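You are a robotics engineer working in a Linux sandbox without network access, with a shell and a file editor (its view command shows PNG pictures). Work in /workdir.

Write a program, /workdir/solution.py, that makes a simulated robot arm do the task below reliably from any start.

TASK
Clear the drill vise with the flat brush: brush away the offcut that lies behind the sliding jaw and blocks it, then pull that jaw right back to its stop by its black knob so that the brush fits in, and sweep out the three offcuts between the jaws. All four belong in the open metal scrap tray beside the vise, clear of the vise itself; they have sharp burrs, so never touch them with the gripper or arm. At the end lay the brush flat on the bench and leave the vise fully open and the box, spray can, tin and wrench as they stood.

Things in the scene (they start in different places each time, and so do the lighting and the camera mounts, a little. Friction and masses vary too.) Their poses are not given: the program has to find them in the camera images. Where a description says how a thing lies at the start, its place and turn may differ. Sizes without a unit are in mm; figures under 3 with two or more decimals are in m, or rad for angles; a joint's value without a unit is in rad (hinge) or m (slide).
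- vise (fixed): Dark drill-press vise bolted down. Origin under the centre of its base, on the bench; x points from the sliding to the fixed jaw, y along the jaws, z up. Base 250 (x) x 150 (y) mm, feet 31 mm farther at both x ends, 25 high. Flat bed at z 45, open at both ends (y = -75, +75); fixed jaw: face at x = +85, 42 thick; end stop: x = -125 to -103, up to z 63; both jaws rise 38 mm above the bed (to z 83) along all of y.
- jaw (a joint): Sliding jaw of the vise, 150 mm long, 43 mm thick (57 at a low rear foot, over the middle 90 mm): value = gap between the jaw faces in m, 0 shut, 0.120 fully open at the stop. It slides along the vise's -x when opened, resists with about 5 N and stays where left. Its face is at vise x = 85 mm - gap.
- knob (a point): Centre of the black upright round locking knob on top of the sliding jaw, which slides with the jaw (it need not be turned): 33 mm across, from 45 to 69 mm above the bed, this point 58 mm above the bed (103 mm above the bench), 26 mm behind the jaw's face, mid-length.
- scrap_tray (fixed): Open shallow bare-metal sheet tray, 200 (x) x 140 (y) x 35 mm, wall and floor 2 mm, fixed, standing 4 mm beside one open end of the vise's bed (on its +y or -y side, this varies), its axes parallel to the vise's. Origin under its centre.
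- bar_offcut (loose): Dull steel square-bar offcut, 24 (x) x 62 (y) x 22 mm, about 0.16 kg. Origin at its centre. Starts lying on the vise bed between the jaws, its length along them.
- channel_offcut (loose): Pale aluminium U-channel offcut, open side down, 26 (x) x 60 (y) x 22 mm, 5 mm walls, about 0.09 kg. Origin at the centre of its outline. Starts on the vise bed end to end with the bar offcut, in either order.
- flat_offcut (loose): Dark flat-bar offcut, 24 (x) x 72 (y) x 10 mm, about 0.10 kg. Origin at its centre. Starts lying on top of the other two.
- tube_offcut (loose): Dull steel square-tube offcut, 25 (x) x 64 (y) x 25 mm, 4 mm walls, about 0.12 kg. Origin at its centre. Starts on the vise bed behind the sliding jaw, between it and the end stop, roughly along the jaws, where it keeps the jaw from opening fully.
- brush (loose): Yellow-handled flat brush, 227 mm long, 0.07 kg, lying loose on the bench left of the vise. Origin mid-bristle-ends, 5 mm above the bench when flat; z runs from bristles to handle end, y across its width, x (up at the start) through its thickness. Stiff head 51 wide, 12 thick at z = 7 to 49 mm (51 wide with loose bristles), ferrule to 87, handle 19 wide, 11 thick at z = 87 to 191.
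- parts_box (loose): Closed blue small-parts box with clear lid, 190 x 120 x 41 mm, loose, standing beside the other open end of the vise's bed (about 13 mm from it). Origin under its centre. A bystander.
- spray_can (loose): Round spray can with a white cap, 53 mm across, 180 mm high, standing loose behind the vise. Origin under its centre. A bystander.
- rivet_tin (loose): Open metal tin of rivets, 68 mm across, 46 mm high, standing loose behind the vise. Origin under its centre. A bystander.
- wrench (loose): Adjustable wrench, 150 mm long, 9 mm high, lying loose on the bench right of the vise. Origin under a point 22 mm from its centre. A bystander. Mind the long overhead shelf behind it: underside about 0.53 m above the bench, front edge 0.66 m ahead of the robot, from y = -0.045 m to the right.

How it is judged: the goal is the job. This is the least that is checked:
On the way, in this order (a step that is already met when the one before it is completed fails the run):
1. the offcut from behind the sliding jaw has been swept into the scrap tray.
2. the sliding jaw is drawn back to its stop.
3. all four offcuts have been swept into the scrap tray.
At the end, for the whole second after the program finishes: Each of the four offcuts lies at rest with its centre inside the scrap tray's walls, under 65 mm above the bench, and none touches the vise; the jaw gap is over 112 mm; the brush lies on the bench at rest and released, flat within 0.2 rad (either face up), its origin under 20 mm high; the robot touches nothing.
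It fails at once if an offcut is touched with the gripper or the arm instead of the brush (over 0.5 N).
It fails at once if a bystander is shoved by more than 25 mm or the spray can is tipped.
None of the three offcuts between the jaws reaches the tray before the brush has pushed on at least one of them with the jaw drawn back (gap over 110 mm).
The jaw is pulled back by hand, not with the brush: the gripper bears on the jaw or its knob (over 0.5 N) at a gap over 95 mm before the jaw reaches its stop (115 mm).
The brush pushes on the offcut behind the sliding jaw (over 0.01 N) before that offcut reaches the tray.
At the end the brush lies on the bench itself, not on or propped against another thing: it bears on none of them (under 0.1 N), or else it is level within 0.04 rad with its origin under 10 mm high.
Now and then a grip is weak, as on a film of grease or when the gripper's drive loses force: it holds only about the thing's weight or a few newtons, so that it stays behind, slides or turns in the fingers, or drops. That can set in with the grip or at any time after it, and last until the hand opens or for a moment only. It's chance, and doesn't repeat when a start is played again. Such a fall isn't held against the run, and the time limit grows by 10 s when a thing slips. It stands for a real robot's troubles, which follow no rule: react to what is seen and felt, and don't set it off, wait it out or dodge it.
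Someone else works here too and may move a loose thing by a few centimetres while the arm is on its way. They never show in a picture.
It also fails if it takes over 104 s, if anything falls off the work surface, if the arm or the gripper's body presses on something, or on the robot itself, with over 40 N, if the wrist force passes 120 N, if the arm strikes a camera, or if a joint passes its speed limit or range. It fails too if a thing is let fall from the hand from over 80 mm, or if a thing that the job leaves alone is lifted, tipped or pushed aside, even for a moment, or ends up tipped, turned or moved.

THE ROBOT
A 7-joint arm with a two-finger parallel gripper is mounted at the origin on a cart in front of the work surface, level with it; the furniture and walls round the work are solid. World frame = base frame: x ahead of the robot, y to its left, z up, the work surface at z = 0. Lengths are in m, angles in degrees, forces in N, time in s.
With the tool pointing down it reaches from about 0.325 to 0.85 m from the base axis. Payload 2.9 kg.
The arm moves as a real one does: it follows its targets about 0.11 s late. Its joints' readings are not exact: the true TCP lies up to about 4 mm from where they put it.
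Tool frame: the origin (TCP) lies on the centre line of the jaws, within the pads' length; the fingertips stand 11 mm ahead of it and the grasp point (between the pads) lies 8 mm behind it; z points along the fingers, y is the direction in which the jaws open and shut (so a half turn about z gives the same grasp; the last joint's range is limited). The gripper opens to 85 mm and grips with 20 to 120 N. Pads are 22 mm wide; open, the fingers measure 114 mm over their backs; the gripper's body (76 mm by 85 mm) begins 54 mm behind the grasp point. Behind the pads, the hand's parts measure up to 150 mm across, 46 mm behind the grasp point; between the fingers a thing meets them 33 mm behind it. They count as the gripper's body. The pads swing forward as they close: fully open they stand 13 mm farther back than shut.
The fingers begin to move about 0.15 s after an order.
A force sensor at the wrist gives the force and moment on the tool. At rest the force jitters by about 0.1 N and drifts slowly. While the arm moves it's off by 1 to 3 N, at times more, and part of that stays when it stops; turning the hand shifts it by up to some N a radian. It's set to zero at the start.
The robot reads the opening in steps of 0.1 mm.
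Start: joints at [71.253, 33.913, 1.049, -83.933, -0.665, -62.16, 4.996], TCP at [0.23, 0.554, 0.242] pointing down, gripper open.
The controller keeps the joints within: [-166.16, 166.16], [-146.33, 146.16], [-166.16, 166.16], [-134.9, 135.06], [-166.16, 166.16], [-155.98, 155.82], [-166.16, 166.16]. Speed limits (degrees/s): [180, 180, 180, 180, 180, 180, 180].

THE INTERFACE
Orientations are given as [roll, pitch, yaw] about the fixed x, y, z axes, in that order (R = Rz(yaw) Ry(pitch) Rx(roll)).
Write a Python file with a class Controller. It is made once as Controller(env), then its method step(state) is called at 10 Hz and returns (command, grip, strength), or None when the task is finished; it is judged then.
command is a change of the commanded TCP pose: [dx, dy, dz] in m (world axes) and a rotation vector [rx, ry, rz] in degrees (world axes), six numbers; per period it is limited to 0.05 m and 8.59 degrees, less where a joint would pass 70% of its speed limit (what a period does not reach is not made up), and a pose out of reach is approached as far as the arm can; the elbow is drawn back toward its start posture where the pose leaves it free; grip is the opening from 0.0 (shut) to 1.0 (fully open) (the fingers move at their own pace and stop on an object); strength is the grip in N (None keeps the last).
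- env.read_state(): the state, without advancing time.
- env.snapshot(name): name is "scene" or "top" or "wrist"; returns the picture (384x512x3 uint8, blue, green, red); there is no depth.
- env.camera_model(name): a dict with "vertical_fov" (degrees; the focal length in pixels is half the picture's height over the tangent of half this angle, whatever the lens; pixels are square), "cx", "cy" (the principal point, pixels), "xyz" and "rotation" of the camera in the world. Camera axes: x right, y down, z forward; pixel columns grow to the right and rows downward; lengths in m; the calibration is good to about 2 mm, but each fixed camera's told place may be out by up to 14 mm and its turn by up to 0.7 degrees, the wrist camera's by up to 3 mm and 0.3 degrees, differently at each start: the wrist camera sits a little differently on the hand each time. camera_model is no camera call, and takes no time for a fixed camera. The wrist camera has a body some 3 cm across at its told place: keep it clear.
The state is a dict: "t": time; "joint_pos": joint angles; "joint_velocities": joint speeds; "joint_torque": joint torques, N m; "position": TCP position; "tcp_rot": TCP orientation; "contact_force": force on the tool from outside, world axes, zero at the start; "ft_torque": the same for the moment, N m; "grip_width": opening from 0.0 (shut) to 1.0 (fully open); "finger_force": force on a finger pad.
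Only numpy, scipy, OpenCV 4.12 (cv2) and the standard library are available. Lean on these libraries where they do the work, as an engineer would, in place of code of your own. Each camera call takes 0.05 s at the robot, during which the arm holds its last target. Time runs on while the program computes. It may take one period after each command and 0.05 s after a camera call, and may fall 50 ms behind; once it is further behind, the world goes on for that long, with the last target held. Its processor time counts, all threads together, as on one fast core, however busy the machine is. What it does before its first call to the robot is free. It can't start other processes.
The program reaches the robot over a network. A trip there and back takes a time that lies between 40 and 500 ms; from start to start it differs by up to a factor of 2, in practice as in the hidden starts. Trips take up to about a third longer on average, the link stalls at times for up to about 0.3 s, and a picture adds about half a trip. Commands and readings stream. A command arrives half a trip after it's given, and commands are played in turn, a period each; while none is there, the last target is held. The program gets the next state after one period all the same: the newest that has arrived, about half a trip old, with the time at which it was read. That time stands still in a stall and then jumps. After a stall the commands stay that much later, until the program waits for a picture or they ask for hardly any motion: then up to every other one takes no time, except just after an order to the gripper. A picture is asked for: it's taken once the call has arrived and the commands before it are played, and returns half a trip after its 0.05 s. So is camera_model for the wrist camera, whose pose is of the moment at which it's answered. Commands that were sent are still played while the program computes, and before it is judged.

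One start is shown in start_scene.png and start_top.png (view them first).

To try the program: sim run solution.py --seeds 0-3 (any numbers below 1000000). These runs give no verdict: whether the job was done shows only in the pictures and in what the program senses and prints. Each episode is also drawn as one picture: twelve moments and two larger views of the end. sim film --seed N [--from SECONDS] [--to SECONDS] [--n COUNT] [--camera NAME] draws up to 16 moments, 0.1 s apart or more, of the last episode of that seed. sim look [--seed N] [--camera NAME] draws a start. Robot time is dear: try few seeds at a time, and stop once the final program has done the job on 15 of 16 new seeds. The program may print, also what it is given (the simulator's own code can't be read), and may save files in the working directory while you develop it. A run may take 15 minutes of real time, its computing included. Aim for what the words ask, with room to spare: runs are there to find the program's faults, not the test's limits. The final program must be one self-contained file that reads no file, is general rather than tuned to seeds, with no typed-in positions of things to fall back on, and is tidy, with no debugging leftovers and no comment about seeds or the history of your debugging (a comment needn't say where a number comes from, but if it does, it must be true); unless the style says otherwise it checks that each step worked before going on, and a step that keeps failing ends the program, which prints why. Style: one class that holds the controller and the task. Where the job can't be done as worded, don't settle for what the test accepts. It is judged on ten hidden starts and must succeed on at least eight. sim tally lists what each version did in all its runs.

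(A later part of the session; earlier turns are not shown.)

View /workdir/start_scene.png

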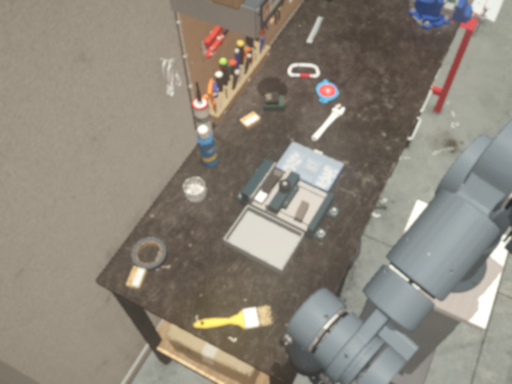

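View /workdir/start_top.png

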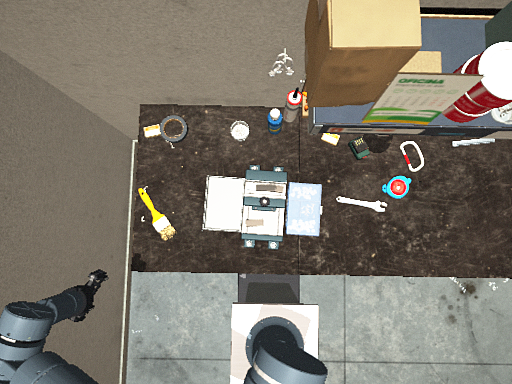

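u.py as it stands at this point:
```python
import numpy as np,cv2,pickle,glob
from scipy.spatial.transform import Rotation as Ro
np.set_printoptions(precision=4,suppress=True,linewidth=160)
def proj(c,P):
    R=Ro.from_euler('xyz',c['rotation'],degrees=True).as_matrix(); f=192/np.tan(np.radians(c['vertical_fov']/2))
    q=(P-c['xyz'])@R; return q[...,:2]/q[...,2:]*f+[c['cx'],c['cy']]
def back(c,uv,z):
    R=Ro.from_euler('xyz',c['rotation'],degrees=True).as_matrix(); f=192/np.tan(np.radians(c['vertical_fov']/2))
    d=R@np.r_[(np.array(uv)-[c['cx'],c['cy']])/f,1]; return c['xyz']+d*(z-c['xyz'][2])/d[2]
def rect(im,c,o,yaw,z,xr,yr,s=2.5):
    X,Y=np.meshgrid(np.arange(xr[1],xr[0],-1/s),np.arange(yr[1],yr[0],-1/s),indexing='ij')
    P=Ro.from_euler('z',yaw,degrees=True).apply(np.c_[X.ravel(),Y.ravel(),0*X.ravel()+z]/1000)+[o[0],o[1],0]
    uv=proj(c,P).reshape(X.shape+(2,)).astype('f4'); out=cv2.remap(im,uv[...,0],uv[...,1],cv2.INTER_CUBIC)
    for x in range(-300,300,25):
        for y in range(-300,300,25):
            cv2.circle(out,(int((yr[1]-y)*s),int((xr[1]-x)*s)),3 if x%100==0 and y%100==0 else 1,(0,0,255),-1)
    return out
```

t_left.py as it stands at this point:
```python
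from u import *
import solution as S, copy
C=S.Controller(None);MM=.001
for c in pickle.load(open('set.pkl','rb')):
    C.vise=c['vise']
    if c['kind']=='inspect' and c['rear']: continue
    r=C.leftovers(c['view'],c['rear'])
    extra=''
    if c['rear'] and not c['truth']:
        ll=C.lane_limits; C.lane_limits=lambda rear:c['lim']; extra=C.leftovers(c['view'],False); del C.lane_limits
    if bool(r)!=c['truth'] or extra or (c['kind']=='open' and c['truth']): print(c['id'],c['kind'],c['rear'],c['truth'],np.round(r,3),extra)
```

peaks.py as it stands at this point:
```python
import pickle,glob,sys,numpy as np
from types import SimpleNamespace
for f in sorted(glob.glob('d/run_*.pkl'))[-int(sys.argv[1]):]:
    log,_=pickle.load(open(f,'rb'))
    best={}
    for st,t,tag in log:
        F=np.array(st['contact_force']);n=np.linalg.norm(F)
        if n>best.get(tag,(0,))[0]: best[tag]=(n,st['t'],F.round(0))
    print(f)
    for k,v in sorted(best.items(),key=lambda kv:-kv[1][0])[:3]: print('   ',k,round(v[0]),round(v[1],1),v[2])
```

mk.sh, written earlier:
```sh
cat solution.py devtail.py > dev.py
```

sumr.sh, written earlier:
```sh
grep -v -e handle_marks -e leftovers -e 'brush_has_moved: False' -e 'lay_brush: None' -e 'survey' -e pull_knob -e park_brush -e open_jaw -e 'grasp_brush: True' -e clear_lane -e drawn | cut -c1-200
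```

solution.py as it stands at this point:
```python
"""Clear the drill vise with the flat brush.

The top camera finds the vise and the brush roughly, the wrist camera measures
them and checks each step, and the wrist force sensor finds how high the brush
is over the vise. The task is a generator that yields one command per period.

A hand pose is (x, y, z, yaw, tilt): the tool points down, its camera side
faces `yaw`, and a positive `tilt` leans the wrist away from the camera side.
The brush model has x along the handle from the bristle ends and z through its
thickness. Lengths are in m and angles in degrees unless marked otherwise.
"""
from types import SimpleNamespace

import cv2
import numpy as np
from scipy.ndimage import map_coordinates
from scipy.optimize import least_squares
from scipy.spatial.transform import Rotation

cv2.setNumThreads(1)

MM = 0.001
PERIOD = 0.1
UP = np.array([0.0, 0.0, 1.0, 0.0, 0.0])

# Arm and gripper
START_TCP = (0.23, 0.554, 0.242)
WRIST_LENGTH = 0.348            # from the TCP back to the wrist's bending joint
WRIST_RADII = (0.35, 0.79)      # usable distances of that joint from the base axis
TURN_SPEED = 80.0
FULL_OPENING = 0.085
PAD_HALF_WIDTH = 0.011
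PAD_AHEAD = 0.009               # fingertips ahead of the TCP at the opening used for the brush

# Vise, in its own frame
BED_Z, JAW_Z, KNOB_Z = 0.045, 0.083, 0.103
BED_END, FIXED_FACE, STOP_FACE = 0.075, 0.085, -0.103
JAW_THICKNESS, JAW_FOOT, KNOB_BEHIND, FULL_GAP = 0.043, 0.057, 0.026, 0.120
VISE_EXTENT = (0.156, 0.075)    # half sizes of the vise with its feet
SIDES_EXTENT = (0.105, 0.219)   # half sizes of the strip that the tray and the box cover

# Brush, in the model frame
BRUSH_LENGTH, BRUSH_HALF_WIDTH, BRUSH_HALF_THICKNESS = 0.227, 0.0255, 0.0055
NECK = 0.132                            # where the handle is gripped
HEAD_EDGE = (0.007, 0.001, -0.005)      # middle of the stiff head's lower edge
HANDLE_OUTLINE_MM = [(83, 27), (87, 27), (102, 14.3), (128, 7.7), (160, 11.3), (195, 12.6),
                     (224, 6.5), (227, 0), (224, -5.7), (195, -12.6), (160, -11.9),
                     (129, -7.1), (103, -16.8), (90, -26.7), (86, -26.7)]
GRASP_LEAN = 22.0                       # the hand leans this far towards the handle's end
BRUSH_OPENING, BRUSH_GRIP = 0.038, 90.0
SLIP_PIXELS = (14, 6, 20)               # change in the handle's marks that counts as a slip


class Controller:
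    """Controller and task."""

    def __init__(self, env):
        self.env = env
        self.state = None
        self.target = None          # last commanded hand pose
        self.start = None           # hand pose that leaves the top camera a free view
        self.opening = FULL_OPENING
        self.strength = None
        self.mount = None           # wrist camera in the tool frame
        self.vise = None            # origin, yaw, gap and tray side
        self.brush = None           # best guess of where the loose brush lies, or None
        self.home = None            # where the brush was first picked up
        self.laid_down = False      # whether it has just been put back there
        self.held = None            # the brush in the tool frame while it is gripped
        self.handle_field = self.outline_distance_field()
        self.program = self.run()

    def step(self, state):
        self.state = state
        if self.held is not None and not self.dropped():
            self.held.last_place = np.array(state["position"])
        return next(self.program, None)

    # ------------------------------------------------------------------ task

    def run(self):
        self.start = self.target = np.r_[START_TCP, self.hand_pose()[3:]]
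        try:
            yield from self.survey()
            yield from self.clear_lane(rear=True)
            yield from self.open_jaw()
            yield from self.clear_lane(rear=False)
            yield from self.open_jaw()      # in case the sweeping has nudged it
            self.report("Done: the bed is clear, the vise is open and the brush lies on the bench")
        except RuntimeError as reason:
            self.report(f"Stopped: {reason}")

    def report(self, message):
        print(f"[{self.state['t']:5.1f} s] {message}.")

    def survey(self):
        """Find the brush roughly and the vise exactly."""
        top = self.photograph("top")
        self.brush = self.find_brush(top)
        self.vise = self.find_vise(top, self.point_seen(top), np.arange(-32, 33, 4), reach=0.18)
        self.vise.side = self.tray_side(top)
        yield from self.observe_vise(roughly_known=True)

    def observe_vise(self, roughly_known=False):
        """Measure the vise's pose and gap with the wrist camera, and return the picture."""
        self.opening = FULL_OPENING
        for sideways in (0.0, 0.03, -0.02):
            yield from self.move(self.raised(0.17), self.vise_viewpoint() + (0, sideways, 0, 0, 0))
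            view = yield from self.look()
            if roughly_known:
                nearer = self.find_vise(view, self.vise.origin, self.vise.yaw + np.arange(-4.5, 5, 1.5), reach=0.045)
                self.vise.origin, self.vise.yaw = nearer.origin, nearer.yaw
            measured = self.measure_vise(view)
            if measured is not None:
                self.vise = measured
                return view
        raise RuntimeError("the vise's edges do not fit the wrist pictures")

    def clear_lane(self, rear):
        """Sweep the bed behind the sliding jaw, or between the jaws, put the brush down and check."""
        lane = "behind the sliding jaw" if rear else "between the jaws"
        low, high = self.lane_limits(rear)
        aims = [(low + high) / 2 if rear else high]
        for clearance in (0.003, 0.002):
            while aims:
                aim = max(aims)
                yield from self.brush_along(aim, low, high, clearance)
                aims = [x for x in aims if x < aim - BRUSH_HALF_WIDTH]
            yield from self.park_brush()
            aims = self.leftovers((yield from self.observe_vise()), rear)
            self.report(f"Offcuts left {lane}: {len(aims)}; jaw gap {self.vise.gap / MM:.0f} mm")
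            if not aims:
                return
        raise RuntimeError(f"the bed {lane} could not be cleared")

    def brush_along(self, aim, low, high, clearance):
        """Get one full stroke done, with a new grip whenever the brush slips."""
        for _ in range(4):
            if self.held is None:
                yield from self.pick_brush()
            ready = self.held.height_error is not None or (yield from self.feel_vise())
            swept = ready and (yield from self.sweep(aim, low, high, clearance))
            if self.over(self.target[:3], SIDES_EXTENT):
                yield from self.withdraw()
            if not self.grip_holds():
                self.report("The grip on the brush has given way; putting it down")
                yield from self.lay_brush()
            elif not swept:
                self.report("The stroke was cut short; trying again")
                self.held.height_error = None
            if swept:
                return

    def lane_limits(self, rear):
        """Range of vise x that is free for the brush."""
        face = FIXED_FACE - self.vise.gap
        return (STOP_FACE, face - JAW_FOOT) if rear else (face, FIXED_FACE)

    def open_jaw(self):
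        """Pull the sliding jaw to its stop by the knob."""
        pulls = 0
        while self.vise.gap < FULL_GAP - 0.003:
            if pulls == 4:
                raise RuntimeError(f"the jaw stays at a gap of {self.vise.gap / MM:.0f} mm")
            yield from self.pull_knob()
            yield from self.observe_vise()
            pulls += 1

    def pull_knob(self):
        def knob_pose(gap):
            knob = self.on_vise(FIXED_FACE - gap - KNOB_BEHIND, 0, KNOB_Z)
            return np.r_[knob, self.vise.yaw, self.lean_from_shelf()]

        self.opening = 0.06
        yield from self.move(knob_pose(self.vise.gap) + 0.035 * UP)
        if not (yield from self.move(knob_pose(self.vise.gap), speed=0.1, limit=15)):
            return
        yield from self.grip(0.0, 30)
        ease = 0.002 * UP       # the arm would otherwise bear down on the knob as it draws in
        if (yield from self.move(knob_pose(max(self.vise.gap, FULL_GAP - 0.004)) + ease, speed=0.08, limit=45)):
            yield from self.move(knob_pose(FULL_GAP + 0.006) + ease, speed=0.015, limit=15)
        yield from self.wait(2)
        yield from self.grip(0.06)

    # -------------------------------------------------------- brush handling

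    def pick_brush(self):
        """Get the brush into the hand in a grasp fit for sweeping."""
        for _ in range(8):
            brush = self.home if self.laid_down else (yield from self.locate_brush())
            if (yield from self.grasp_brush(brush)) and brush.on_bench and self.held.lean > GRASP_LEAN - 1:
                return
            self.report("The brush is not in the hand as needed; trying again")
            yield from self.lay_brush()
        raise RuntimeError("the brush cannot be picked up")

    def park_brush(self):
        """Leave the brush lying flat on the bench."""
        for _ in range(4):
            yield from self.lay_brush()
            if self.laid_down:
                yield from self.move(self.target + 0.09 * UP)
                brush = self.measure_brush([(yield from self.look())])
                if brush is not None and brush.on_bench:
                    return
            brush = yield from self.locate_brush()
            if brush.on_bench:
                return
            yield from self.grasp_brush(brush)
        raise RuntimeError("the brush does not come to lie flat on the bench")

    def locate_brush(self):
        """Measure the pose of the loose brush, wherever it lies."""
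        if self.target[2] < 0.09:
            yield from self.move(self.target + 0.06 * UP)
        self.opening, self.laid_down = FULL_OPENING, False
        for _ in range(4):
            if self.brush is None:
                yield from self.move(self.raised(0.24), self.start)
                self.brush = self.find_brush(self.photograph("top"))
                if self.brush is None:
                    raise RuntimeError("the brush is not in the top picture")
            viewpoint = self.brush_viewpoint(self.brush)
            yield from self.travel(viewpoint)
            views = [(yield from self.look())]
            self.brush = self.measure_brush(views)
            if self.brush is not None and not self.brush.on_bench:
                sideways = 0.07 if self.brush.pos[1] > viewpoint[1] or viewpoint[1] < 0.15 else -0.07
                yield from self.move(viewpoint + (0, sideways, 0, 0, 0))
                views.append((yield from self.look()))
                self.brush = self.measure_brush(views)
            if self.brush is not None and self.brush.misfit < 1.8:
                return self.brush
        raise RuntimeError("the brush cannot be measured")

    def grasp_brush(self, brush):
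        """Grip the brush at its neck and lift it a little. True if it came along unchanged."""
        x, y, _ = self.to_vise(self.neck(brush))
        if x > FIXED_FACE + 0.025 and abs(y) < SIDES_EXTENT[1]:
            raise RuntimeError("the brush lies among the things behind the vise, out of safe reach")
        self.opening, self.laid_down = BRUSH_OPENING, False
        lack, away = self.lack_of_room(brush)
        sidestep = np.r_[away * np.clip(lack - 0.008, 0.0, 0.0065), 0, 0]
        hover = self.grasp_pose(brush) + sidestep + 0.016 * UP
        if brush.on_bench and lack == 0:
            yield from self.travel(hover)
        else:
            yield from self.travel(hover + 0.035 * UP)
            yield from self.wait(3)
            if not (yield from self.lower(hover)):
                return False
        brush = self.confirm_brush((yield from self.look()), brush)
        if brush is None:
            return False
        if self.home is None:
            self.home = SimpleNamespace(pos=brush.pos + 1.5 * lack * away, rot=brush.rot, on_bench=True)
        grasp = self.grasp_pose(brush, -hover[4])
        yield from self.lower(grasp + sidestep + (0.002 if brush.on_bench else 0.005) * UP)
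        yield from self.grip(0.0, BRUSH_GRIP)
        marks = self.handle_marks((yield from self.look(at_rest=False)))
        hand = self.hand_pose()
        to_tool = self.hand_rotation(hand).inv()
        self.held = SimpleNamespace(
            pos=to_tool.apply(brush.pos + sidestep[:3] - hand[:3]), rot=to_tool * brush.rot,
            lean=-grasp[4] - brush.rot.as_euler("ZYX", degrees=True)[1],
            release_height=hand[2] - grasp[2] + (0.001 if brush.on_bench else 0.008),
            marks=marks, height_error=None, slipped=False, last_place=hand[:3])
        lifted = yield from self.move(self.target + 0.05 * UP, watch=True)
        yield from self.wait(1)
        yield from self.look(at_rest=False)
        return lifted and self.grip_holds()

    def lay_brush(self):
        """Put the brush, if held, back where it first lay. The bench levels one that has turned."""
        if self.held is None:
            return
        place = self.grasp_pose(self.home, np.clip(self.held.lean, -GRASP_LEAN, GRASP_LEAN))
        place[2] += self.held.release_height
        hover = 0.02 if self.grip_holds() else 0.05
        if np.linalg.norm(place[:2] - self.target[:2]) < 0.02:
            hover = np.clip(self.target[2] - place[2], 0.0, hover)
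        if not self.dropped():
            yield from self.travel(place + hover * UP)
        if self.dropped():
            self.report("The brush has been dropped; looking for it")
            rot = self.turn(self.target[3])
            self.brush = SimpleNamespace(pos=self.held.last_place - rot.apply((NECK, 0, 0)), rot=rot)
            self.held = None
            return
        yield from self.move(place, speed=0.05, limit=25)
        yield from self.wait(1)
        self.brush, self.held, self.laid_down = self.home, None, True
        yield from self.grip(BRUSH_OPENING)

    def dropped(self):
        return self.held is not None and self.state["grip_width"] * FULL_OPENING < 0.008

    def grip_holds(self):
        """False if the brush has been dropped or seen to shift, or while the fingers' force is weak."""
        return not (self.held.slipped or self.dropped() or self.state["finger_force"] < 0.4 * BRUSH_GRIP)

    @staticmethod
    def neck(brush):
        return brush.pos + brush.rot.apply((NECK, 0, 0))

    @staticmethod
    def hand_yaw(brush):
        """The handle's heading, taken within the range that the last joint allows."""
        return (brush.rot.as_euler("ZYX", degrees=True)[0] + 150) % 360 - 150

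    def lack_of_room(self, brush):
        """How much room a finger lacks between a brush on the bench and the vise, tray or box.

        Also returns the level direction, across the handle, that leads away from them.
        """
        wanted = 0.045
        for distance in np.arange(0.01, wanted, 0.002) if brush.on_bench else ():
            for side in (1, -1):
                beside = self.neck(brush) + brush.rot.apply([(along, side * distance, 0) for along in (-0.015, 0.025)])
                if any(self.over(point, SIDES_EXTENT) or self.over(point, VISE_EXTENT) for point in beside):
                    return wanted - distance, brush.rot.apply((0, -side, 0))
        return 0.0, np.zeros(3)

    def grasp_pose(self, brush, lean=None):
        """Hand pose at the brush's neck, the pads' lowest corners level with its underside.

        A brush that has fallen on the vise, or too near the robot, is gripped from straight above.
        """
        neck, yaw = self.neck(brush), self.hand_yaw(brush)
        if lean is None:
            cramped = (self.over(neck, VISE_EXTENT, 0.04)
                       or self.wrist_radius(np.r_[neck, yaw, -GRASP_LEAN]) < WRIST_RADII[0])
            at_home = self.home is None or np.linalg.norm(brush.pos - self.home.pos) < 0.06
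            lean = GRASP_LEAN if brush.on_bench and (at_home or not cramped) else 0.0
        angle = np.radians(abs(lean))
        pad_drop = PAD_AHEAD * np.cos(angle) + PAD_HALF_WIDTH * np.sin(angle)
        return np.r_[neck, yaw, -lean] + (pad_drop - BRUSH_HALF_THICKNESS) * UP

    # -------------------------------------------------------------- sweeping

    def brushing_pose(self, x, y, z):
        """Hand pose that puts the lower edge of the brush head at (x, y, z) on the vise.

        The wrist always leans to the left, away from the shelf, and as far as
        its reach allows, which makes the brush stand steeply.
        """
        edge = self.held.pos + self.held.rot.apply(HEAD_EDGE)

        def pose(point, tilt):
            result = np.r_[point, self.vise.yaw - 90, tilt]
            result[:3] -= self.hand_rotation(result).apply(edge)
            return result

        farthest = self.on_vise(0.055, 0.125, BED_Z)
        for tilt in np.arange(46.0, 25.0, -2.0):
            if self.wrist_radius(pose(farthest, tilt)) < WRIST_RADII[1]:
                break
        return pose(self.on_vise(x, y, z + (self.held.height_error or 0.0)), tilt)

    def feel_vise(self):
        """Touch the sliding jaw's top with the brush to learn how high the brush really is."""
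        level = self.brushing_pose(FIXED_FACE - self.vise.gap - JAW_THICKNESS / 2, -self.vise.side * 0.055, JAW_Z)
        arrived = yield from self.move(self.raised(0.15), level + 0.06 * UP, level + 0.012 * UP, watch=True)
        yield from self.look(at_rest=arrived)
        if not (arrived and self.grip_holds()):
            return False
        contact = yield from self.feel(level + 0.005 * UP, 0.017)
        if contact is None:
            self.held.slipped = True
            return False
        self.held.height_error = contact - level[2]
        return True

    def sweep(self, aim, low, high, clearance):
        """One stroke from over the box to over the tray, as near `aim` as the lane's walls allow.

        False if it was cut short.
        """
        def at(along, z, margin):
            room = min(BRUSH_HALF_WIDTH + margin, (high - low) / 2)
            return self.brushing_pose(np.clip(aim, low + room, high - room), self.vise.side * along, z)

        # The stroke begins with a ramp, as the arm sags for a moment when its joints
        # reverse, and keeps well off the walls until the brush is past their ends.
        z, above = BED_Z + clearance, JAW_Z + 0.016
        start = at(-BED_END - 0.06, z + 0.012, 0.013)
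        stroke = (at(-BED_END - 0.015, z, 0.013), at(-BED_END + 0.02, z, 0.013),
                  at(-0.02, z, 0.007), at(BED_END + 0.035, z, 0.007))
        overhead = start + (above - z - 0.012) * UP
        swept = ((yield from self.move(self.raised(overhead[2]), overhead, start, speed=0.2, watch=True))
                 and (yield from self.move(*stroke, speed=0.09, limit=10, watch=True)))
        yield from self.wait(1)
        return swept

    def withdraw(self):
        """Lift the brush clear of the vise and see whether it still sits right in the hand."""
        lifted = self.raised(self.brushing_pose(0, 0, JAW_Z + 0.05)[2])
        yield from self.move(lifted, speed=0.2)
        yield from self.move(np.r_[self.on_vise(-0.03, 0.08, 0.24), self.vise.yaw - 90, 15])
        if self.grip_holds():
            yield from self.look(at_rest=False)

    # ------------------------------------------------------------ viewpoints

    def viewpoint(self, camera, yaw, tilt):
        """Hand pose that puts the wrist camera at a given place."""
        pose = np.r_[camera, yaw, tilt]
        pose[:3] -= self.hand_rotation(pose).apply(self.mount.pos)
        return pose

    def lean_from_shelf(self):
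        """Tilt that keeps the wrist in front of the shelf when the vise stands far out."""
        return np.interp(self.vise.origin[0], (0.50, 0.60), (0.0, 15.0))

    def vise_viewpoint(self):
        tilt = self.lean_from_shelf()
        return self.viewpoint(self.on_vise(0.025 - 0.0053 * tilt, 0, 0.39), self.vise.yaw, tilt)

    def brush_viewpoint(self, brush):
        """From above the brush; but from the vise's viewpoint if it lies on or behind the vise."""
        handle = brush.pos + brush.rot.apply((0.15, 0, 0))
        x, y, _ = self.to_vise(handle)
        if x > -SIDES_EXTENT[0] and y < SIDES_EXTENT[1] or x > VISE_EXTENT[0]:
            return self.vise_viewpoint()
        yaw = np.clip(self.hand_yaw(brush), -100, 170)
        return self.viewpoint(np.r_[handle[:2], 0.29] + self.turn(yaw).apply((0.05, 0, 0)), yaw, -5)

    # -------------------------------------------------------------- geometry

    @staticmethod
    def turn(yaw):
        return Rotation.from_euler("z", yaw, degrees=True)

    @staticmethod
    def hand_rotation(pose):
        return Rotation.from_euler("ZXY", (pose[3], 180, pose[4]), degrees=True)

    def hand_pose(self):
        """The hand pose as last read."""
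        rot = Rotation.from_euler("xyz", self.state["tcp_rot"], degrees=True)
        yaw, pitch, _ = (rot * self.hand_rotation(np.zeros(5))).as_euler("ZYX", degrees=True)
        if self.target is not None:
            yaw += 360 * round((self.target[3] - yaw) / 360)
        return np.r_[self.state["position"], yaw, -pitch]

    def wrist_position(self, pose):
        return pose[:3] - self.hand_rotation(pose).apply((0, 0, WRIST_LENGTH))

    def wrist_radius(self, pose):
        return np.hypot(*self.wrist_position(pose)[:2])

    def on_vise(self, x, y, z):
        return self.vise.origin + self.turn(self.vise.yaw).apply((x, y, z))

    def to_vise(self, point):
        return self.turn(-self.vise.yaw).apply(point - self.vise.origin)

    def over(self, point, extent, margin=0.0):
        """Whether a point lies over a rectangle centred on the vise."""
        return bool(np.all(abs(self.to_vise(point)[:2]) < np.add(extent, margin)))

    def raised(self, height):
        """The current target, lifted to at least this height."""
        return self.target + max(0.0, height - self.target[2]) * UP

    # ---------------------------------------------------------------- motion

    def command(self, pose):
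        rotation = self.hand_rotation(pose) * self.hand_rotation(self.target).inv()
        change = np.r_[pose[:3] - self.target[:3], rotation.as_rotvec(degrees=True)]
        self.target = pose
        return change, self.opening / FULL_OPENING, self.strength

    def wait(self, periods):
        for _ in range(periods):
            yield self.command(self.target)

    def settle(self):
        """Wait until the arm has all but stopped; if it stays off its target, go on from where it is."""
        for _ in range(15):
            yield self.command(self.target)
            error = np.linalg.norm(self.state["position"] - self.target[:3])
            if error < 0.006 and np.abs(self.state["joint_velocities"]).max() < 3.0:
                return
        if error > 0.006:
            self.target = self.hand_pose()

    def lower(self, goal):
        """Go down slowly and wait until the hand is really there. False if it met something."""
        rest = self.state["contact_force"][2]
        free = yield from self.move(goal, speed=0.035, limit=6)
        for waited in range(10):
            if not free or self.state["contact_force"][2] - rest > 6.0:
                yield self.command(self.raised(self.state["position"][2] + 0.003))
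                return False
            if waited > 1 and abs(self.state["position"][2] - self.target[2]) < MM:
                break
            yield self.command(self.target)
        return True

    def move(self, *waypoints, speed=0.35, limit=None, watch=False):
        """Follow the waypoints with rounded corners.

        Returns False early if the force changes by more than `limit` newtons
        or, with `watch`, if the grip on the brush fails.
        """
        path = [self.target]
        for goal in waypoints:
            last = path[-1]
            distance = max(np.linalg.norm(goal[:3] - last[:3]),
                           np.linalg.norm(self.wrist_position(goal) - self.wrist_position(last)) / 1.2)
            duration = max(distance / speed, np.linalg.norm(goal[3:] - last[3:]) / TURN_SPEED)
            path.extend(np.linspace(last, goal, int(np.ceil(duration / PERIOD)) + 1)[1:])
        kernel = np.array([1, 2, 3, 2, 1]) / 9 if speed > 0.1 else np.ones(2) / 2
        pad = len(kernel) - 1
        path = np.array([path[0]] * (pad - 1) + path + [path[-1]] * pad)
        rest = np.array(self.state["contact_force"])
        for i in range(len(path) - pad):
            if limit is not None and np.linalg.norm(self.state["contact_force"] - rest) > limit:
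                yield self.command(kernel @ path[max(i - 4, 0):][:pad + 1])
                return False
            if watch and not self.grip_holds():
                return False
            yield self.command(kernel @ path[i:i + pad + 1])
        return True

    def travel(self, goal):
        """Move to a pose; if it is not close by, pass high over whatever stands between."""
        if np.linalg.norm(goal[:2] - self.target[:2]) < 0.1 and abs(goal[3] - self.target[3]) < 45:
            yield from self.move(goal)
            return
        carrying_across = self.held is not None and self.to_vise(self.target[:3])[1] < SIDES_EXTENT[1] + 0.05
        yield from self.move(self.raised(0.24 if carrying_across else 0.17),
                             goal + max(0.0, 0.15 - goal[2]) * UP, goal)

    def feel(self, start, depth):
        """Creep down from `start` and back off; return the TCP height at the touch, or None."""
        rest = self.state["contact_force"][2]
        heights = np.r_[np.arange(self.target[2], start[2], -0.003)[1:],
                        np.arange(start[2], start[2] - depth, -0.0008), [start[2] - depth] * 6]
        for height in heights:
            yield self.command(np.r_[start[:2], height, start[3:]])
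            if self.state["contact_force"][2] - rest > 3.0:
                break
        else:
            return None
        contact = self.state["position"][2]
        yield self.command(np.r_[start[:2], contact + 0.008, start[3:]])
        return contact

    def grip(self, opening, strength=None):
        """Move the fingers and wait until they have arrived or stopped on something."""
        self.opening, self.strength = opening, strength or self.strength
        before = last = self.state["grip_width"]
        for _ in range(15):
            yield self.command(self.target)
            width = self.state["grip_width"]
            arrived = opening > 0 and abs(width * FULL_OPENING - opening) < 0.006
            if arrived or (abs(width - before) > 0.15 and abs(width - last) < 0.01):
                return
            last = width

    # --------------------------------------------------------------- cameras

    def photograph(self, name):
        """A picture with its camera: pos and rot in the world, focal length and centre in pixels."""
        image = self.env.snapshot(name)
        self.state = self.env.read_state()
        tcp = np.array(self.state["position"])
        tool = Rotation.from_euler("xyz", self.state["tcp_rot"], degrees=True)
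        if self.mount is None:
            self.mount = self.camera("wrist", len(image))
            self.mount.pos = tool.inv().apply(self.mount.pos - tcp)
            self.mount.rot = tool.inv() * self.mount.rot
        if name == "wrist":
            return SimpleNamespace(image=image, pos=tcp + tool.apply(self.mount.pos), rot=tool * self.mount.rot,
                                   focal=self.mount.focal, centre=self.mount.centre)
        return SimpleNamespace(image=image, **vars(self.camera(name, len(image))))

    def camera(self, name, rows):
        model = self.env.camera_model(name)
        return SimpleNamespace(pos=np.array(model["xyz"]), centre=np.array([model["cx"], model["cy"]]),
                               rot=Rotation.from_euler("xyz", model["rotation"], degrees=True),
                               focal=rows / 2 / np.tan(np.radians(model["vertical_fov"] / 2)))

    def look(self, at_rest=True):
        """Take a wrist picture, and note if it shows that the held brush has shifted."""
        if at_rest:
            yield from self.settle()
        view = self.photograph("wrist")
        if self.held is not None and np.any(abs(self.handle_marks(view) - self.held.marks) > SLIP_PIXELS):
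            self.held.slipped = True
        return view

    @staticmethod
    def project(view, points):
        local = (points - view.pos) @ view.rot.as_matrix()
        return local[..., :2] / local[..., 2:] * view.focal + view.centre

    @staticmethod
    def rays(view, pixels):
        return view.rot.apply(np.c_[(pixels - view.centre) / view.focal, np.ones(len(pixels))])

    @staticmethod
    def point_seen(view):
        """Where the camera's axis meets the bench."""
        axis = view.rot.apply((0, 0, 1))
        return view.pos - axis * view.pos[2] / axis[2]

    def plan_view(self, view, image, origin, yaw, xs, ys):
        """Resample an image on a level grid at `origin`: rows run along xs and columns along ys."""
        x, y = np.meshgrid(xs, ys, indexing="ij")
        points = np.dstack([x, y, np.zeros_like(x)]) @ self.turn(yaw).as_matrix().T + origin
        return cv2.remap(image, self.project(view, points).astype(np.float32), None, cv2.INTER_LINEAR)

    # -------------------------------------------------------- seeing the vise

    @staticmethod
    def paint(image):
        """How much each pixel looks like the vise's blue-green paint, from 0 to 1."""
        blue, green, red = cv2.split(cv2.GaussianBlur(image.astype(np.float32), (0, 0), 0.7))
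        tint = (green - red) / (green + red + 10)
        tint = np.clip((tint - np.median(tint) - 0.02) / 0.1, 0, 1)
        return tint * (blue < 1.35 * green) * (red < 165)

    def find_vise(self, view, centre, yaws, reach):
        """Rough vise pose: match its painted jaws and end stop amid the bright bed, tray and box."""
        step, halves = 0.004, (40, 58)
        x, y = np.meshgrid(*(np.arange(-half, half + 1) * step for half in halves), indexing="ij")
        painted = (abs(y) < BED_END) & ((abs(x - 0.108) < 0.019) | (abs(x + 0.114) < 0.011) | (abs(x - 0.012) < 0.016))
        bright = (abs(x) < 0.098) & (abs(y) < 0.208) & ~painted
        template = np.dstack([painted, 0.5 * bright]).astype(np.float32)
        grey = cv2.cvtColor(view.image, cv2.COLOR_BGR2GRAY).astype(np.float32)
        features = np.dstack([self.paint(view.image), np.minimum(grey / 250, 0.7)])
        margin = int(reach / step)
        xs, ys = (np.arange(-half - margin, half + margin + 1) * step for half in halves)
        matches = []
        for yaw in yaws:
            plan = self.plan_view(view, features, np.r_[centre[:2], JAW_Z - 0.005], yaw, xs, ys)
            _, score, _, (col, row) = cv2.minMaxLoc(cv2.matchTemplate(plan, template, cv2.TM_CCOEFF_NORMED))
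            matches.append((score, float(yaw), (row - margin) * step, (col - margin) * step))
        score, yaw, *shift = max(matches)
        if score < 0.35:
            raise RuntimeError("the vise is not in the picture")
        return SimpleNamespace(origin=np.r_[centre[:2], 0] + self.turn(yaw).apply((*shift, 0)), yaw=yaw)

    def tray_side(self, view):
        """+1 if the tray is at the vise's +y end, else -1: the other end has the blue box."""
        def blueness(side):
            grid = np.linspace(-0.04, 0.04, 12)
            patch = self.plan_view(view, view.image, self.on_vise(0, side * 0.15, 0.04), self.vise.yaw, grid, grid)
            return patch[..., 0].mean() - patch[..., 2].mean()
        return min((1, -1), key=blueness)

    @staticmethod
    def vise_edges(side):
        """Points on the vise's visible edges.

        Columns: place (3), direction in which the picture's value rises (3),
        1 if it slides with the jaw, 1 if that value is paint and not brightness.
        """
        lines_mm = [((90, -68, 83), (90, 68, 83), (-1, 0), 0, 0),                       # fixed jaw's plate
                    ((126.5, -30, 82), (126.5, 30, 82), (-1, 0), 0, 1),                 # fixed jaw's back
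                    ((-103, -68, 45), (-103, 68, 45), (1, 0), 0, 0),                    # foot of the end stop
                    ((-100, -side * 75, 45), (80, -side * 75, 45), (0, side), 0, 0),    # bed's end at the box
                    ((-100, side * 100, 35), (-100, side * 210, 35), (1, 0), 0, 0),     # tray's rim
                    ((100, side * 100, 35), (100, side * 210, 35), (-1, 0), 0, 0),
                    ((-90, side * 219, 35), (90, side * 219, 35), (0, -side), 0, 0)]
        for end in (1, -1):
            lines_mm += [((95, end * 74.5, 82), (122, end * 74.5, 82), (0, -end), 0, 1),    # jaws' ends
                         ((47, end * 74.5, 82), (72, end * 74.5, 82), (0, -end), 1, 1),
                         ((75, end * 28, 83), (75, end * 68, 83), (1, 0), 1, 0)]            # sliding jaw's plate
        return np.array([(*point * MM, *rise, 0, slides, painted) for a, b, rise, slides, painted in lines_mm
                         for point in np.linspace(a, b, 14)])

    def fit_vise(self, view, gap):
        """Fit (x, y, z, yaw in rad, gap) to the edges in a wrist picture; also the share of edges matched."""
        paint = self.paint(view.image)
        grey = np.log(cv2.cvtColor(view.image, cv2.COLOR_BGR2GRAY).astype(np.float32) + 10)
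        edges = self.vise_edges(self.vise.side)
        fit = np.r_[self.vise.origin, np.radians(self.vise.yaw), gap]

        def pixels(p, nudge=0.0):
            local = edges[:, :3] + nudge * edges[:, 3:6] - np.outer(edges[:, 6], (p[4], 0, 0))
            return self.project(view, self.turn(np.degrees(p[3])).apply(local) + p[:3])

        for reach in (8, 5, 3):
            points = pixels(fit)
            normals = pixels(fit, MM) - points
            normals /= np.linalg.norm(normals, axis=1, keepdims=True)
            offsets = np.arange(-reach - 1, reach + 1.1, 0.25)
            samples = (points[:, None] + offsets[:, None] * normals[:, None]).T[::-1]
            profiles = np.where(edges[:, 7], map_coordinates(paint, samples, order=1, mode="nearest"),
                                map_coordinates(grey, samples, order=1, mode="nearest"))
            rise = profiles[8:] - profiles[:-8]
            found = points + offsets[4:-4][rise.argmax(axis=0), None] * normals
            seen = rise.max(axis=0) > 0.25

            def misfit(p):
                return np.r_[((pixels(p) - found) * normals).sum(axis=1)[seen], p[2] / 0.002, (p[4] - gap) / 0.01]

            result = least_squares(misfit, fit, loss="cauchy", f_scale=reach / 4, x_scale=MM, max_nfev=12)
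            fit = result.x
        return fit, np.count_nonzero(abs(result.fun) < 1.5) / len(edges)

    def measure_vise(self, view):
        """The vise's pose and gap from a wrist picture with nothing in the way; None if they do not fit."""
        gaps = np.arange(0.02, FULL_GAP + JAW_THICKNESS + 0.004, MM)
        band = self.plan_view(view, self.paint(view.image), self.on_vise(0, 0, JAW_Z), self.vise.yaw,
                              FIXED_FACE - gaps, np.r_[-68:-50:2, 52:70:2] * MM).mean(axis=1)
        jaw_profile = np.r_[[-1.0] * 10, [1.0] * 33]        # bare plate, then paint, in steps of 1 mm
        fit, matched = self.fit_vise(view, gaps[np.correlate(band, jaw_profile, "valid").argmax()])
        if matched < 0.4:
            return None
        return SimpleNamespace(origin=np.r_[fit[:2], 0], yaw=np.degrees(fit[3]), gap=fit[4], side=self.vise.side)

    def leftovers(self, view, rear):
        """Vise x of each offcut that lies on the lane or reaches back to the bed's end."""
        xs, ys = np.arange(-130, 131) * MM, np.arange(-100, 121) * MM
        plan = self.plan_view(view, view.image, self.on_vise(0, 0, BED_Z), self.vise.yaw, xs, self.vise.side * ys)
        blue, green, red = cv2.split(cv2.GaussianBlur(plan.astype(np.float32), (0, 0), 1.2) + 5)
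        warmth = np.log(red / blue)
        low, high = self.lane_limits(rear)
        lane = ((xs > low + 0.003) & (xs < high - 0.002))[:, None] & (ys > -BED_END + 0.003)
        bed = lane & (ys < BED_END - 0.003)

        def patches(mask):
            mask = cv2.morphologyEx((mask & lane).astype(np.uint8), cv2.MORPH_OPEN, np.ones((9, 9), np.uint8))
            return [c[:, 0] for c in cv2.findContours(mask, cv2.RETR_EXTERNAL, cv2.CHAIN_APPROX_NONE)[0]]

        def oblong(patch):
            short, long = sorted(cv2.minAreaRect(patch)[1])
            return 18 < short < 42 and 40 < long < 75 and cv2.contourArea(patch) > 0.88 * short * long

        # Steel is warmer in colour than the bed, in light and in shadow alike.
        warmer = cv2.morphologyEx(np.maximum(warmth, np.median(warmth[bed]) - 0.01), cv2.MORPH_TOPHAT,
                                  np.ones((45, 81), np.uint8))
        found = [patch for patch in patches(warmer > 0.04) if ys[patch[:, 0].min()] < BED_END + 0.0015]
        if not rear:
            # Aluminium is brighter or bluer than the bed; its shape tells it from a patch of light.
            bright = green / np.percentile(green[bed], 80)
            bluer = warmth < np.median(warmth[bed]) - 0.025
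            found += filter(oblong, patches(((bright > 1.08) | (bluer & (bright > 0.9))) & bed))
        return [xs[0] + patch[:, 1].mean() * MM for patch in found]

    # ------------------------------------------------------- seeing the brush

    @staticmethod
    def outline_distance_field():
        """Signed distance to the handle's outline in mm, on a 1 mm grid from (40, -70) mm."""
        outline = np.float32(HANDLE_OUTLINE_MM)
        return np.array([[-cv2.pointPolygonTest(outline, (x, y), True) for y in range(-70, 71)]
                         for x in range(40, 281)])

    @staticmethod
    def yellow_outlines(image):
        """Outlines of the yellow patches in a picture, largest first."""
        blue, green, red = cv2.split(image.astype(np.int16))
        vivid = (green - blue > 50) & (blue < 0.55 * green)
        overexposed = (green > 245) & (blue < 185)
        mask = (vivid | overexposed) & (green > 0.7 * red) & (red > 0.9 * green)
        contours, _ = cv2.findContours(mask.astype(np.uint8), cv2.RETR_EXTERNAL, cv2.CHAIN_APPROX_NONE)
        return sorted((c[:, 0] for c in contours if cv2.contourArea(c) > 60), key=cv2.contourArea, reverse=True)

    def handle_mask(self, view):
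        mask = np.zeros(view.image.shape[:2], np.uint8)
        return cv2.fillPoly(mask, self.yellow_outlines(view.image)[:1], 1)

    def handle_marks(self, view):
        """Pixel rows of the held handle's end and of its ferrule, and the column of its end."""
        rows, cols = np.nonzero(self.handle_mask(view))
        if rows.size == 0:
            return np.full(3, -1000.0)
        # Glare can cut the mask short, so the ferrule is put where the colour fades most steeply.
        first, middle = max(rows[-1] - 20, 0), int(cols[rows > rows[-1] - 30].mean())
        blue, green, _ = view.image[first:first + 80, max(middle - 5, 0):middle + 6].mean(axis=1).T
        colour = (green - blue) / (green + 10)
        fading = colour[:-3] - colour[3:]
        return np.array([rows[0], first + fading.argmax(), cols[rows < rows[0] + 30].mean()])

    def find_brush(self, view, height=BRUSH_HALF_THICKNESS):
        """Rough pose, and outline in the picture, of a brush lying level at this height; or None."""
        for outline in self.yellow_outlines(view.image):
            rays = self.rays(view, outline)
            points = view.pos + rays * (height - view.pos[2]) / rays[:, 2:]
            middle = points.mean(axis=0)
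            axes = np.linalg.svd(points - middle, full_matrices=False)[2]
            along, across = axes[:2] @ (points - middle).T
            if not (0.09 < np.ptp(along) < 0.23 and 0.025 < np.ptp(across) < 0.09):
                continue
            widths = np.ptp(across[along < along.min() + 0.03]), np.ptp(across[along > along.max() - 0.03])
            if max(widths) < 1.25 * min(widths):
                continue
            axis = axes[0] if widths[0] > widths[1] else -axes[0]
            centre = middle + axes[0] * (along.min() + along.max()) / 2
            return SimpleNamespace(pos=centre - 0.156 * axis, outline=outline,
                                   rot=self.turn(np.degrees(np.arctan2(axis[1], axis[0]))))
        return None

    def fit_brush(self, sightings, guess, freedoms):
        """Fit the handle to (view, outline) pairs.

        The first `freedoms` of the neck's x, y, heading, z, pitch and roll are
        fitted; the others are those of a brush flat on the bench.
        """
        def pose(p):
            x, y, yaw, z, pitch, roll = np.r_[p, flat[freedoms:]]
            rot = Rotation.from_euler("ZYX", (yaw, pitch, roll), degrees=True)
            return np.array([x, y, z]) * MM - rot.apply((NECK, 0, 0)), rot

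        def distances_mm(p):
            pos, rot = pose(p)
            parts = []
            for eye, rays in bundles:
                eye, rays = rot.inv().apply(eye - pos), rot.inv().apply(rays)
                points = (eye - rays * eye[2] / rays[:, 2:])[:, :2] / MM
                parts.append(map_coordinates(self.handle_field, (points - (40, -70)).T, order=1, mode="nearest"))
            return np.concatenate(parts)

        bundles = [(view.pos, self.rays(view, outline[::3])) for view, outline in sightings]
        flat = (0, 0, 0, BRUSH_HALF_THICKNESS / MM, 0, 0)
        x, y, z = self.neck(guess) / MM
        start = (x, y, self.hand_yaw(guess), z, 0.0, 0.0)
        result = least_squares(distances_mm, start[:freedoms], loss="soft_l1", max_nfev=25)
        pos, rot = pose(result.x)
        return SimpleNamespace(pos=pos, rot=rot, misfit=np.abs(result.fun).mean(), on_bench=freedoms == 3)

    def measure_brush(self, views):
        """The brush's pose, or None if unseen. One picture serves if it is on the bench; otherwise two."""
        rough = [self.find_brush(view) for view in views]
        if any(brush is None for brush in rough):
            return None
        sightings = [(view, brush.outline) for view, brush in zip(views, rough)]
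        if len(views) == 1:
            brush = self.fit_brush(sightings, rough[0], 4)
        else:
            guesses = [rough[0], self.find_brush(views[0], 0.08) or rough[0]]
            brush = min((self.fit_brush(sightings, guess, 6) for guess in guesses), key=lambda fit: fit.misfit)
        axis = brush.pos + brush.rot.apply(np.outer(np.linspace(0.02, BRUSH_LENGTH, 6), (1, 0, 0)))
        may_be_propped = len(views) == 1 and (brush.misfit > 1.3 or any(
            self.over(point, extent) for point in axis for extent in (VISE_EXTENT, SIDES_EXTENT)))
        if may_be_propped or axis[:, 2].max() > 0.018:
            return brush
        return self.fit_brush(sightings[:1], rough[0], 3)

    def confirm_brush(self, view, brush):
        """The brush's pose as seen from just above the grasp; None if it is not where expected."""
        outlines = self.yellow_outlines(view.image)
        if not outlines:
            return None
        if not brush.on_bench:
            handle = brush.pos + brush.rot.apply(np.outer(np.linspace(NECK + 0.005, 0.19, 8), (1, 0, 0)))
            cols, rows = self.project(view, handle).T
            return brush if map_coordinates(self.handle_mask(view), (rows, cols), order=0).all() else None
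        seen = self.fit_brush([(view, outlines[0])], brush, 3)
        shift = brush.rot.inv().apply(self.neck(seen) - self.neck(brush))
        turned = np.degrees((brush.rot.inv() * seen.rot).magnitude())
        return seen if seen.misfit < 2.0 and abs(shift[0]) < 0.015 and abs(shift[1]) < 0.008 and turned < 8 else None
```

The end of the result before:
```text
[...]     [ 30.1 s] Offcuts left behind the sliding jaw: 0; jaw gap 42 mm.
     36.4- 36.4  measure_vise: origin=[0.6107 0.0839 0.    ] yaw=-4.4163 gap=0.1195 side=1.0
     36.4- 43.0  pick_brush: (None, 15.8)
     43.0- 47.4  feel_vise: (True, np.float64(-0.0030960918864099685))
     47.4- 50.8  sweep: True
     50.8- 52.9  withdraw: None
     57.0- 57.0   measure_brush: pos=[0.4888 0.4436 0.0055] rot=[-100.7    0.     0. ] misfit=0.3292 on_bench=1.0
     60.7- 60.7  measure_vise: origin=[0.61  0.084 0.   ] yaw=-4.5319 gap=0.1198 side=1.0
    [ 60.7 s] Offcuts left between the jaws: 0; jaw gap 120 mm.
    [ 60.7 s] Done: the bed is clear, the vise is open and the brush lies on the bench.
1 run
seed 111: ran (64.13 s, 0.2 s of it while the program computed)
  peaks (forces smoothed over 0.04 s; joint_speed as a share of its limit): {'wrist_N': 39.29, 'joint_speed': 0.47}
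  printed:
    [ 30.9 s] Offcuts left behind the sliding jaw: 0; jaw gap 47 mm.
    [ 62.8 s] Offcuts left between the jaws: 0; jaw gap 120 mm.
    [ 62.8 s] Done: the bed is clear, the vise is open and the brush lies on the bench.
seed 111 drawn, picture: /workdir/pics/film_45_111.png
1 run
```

```bash
cd /workdir && grep -n "0.01 if high" dev3.py | head -2; python3 - <<'E'
from u import *
log,vs=pickle.load(open(sorted(glob.glob('d/run*'))[-1],'rb'))
cv2.imwrite('m.png',cv2.resize(np.hstack([vs[-3]['view'].image,vs[-1]['view'].image]),None,fx=1.6,fy=1.6))
E
```

View /workdir/m.png

```text
388:                  at(-0.02, z, 0.007), at(0.01 if high > 0.08 and clearance > 0.0025 else BED_END + 0.035, z, 0.007))
```

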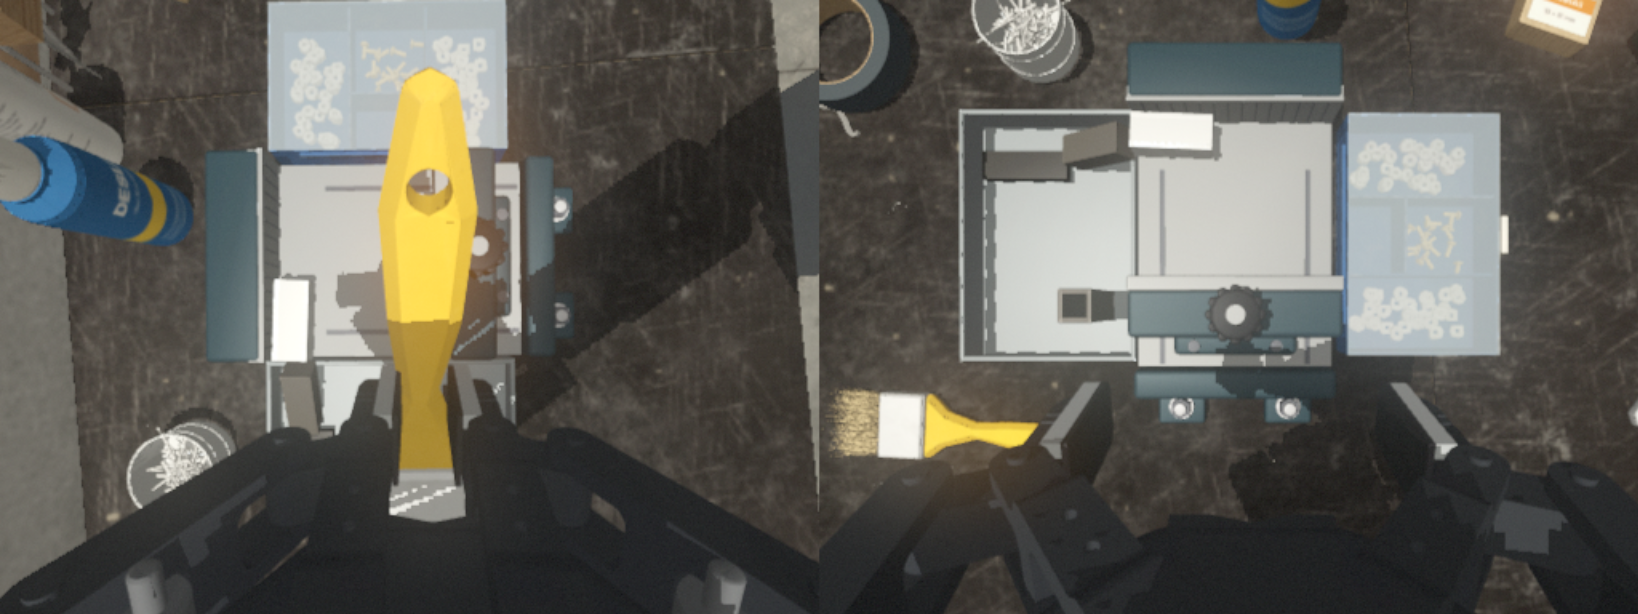

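```bash
cd /workdir && sed -i 's/return 18 < short < 42 and 40 < long < 75/return short < 42 and 40 < long < 75/' solution.py && python3 t_left.py | grep -v "open False True"; python3 - <<'E'
from u import *
import solution as S
C=S.Controller(None)
log,vs=pickle.load(open(sorted(glob.glob('d/run*'))[-1],'rb'))
C.vise=vs[-1]['vise'];C.vise=C.measure_vise(vs[-1]['view']);print(C.leftovers(vs[-1]['view'],False))
E
sh mk.sh; python3 - <<'E'
s=open('dev.py').read()
s=s.replace("at(BED_END + 0.035, z, 0.007))","at(0.01 if high > 0.08 and clearance > 0.0025 else BED_END + 0.035, z, 0.007))")
open('dev3.py','w').write(s)
E
sim run dev3.py --seeds 108 | sh sumr.sh | tail -14; python3 peaks.py 2;  python3 - <<'E'
from u import *
log,vs=pickle.load(open(sorted(glob.glob('d/run*'))[-1],'rb'))
cv2.imwrite('m.png',cv2.resize(vs[-1]['view'].image,None,fx=1.6,fy=1.6))
E
```

View /workdir/m.png

```text
[np.float64(0.07411194029850746)]
     47.6- 51.0  sweep: True
     51.0- 53.1  withdraw: None
     57.1- 57.1   measure_brush: pos=[0.489  0.4436 0.0055] rot=[-100.7    0.     0. ] misfit=0.3412 on_bench=1.0
     60.8- 60.8  measure_vise: origin=[0.6103 0.0842 0.    ] yaw=-4.4847 gap=0.1193 side=1.0
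    [ 60.8 s] Offcuts left between the jaws: 1; jaw gap 119 mm.
     60.8- 66.8  pick_brush: (None, 15.8)
     66.8- 71.3  feel_vise: (True, np.float64(-0.0033462428426446755))
     71.3- 75.9  sweep: True
     75.9- 77.9  withdraw: None
     82.1- 82.1   measure_brush: pos=[0.4887 0.4433 0.0055] rot=[-100.5    0.     0. ] misfit=0.3347 on_bench=1.0
     85.8- 85.8  measure_vise: origin=[0.6101 0.0841 0.    ] yaw=-4.4899 gap=0.1193 side=1.0
    [ 85.8 s] Offcuts left between the jaws: 0; jaw gap 119 mm.
    [ 85.8 s] Done: the bed is clear, the vise is open and the brush lies on the bench.
1 run
d/run_1799225392_610.pkl
    open_jaw/pull_knob/grip 58 34.6 [ 39. -15. -41.]
    clear_lane/pick_brush/grasp_brush/move 49 42.2 [-6. -8. 49.]
    open_jaw/pull_knob 28 34.1 [ 21. -11. -16.]
d/run_1799225733_610.pkl
    open_jaw/pull_knob/grip 58 34.6 [ 38. -15. -40.]
    clear_lane/pick_brush/grasp_brush/move 46 42.3 [-5. -7. 45.]
    open_jaw/pull_knob 28 34.1 [ 20. -11. -15.]
```

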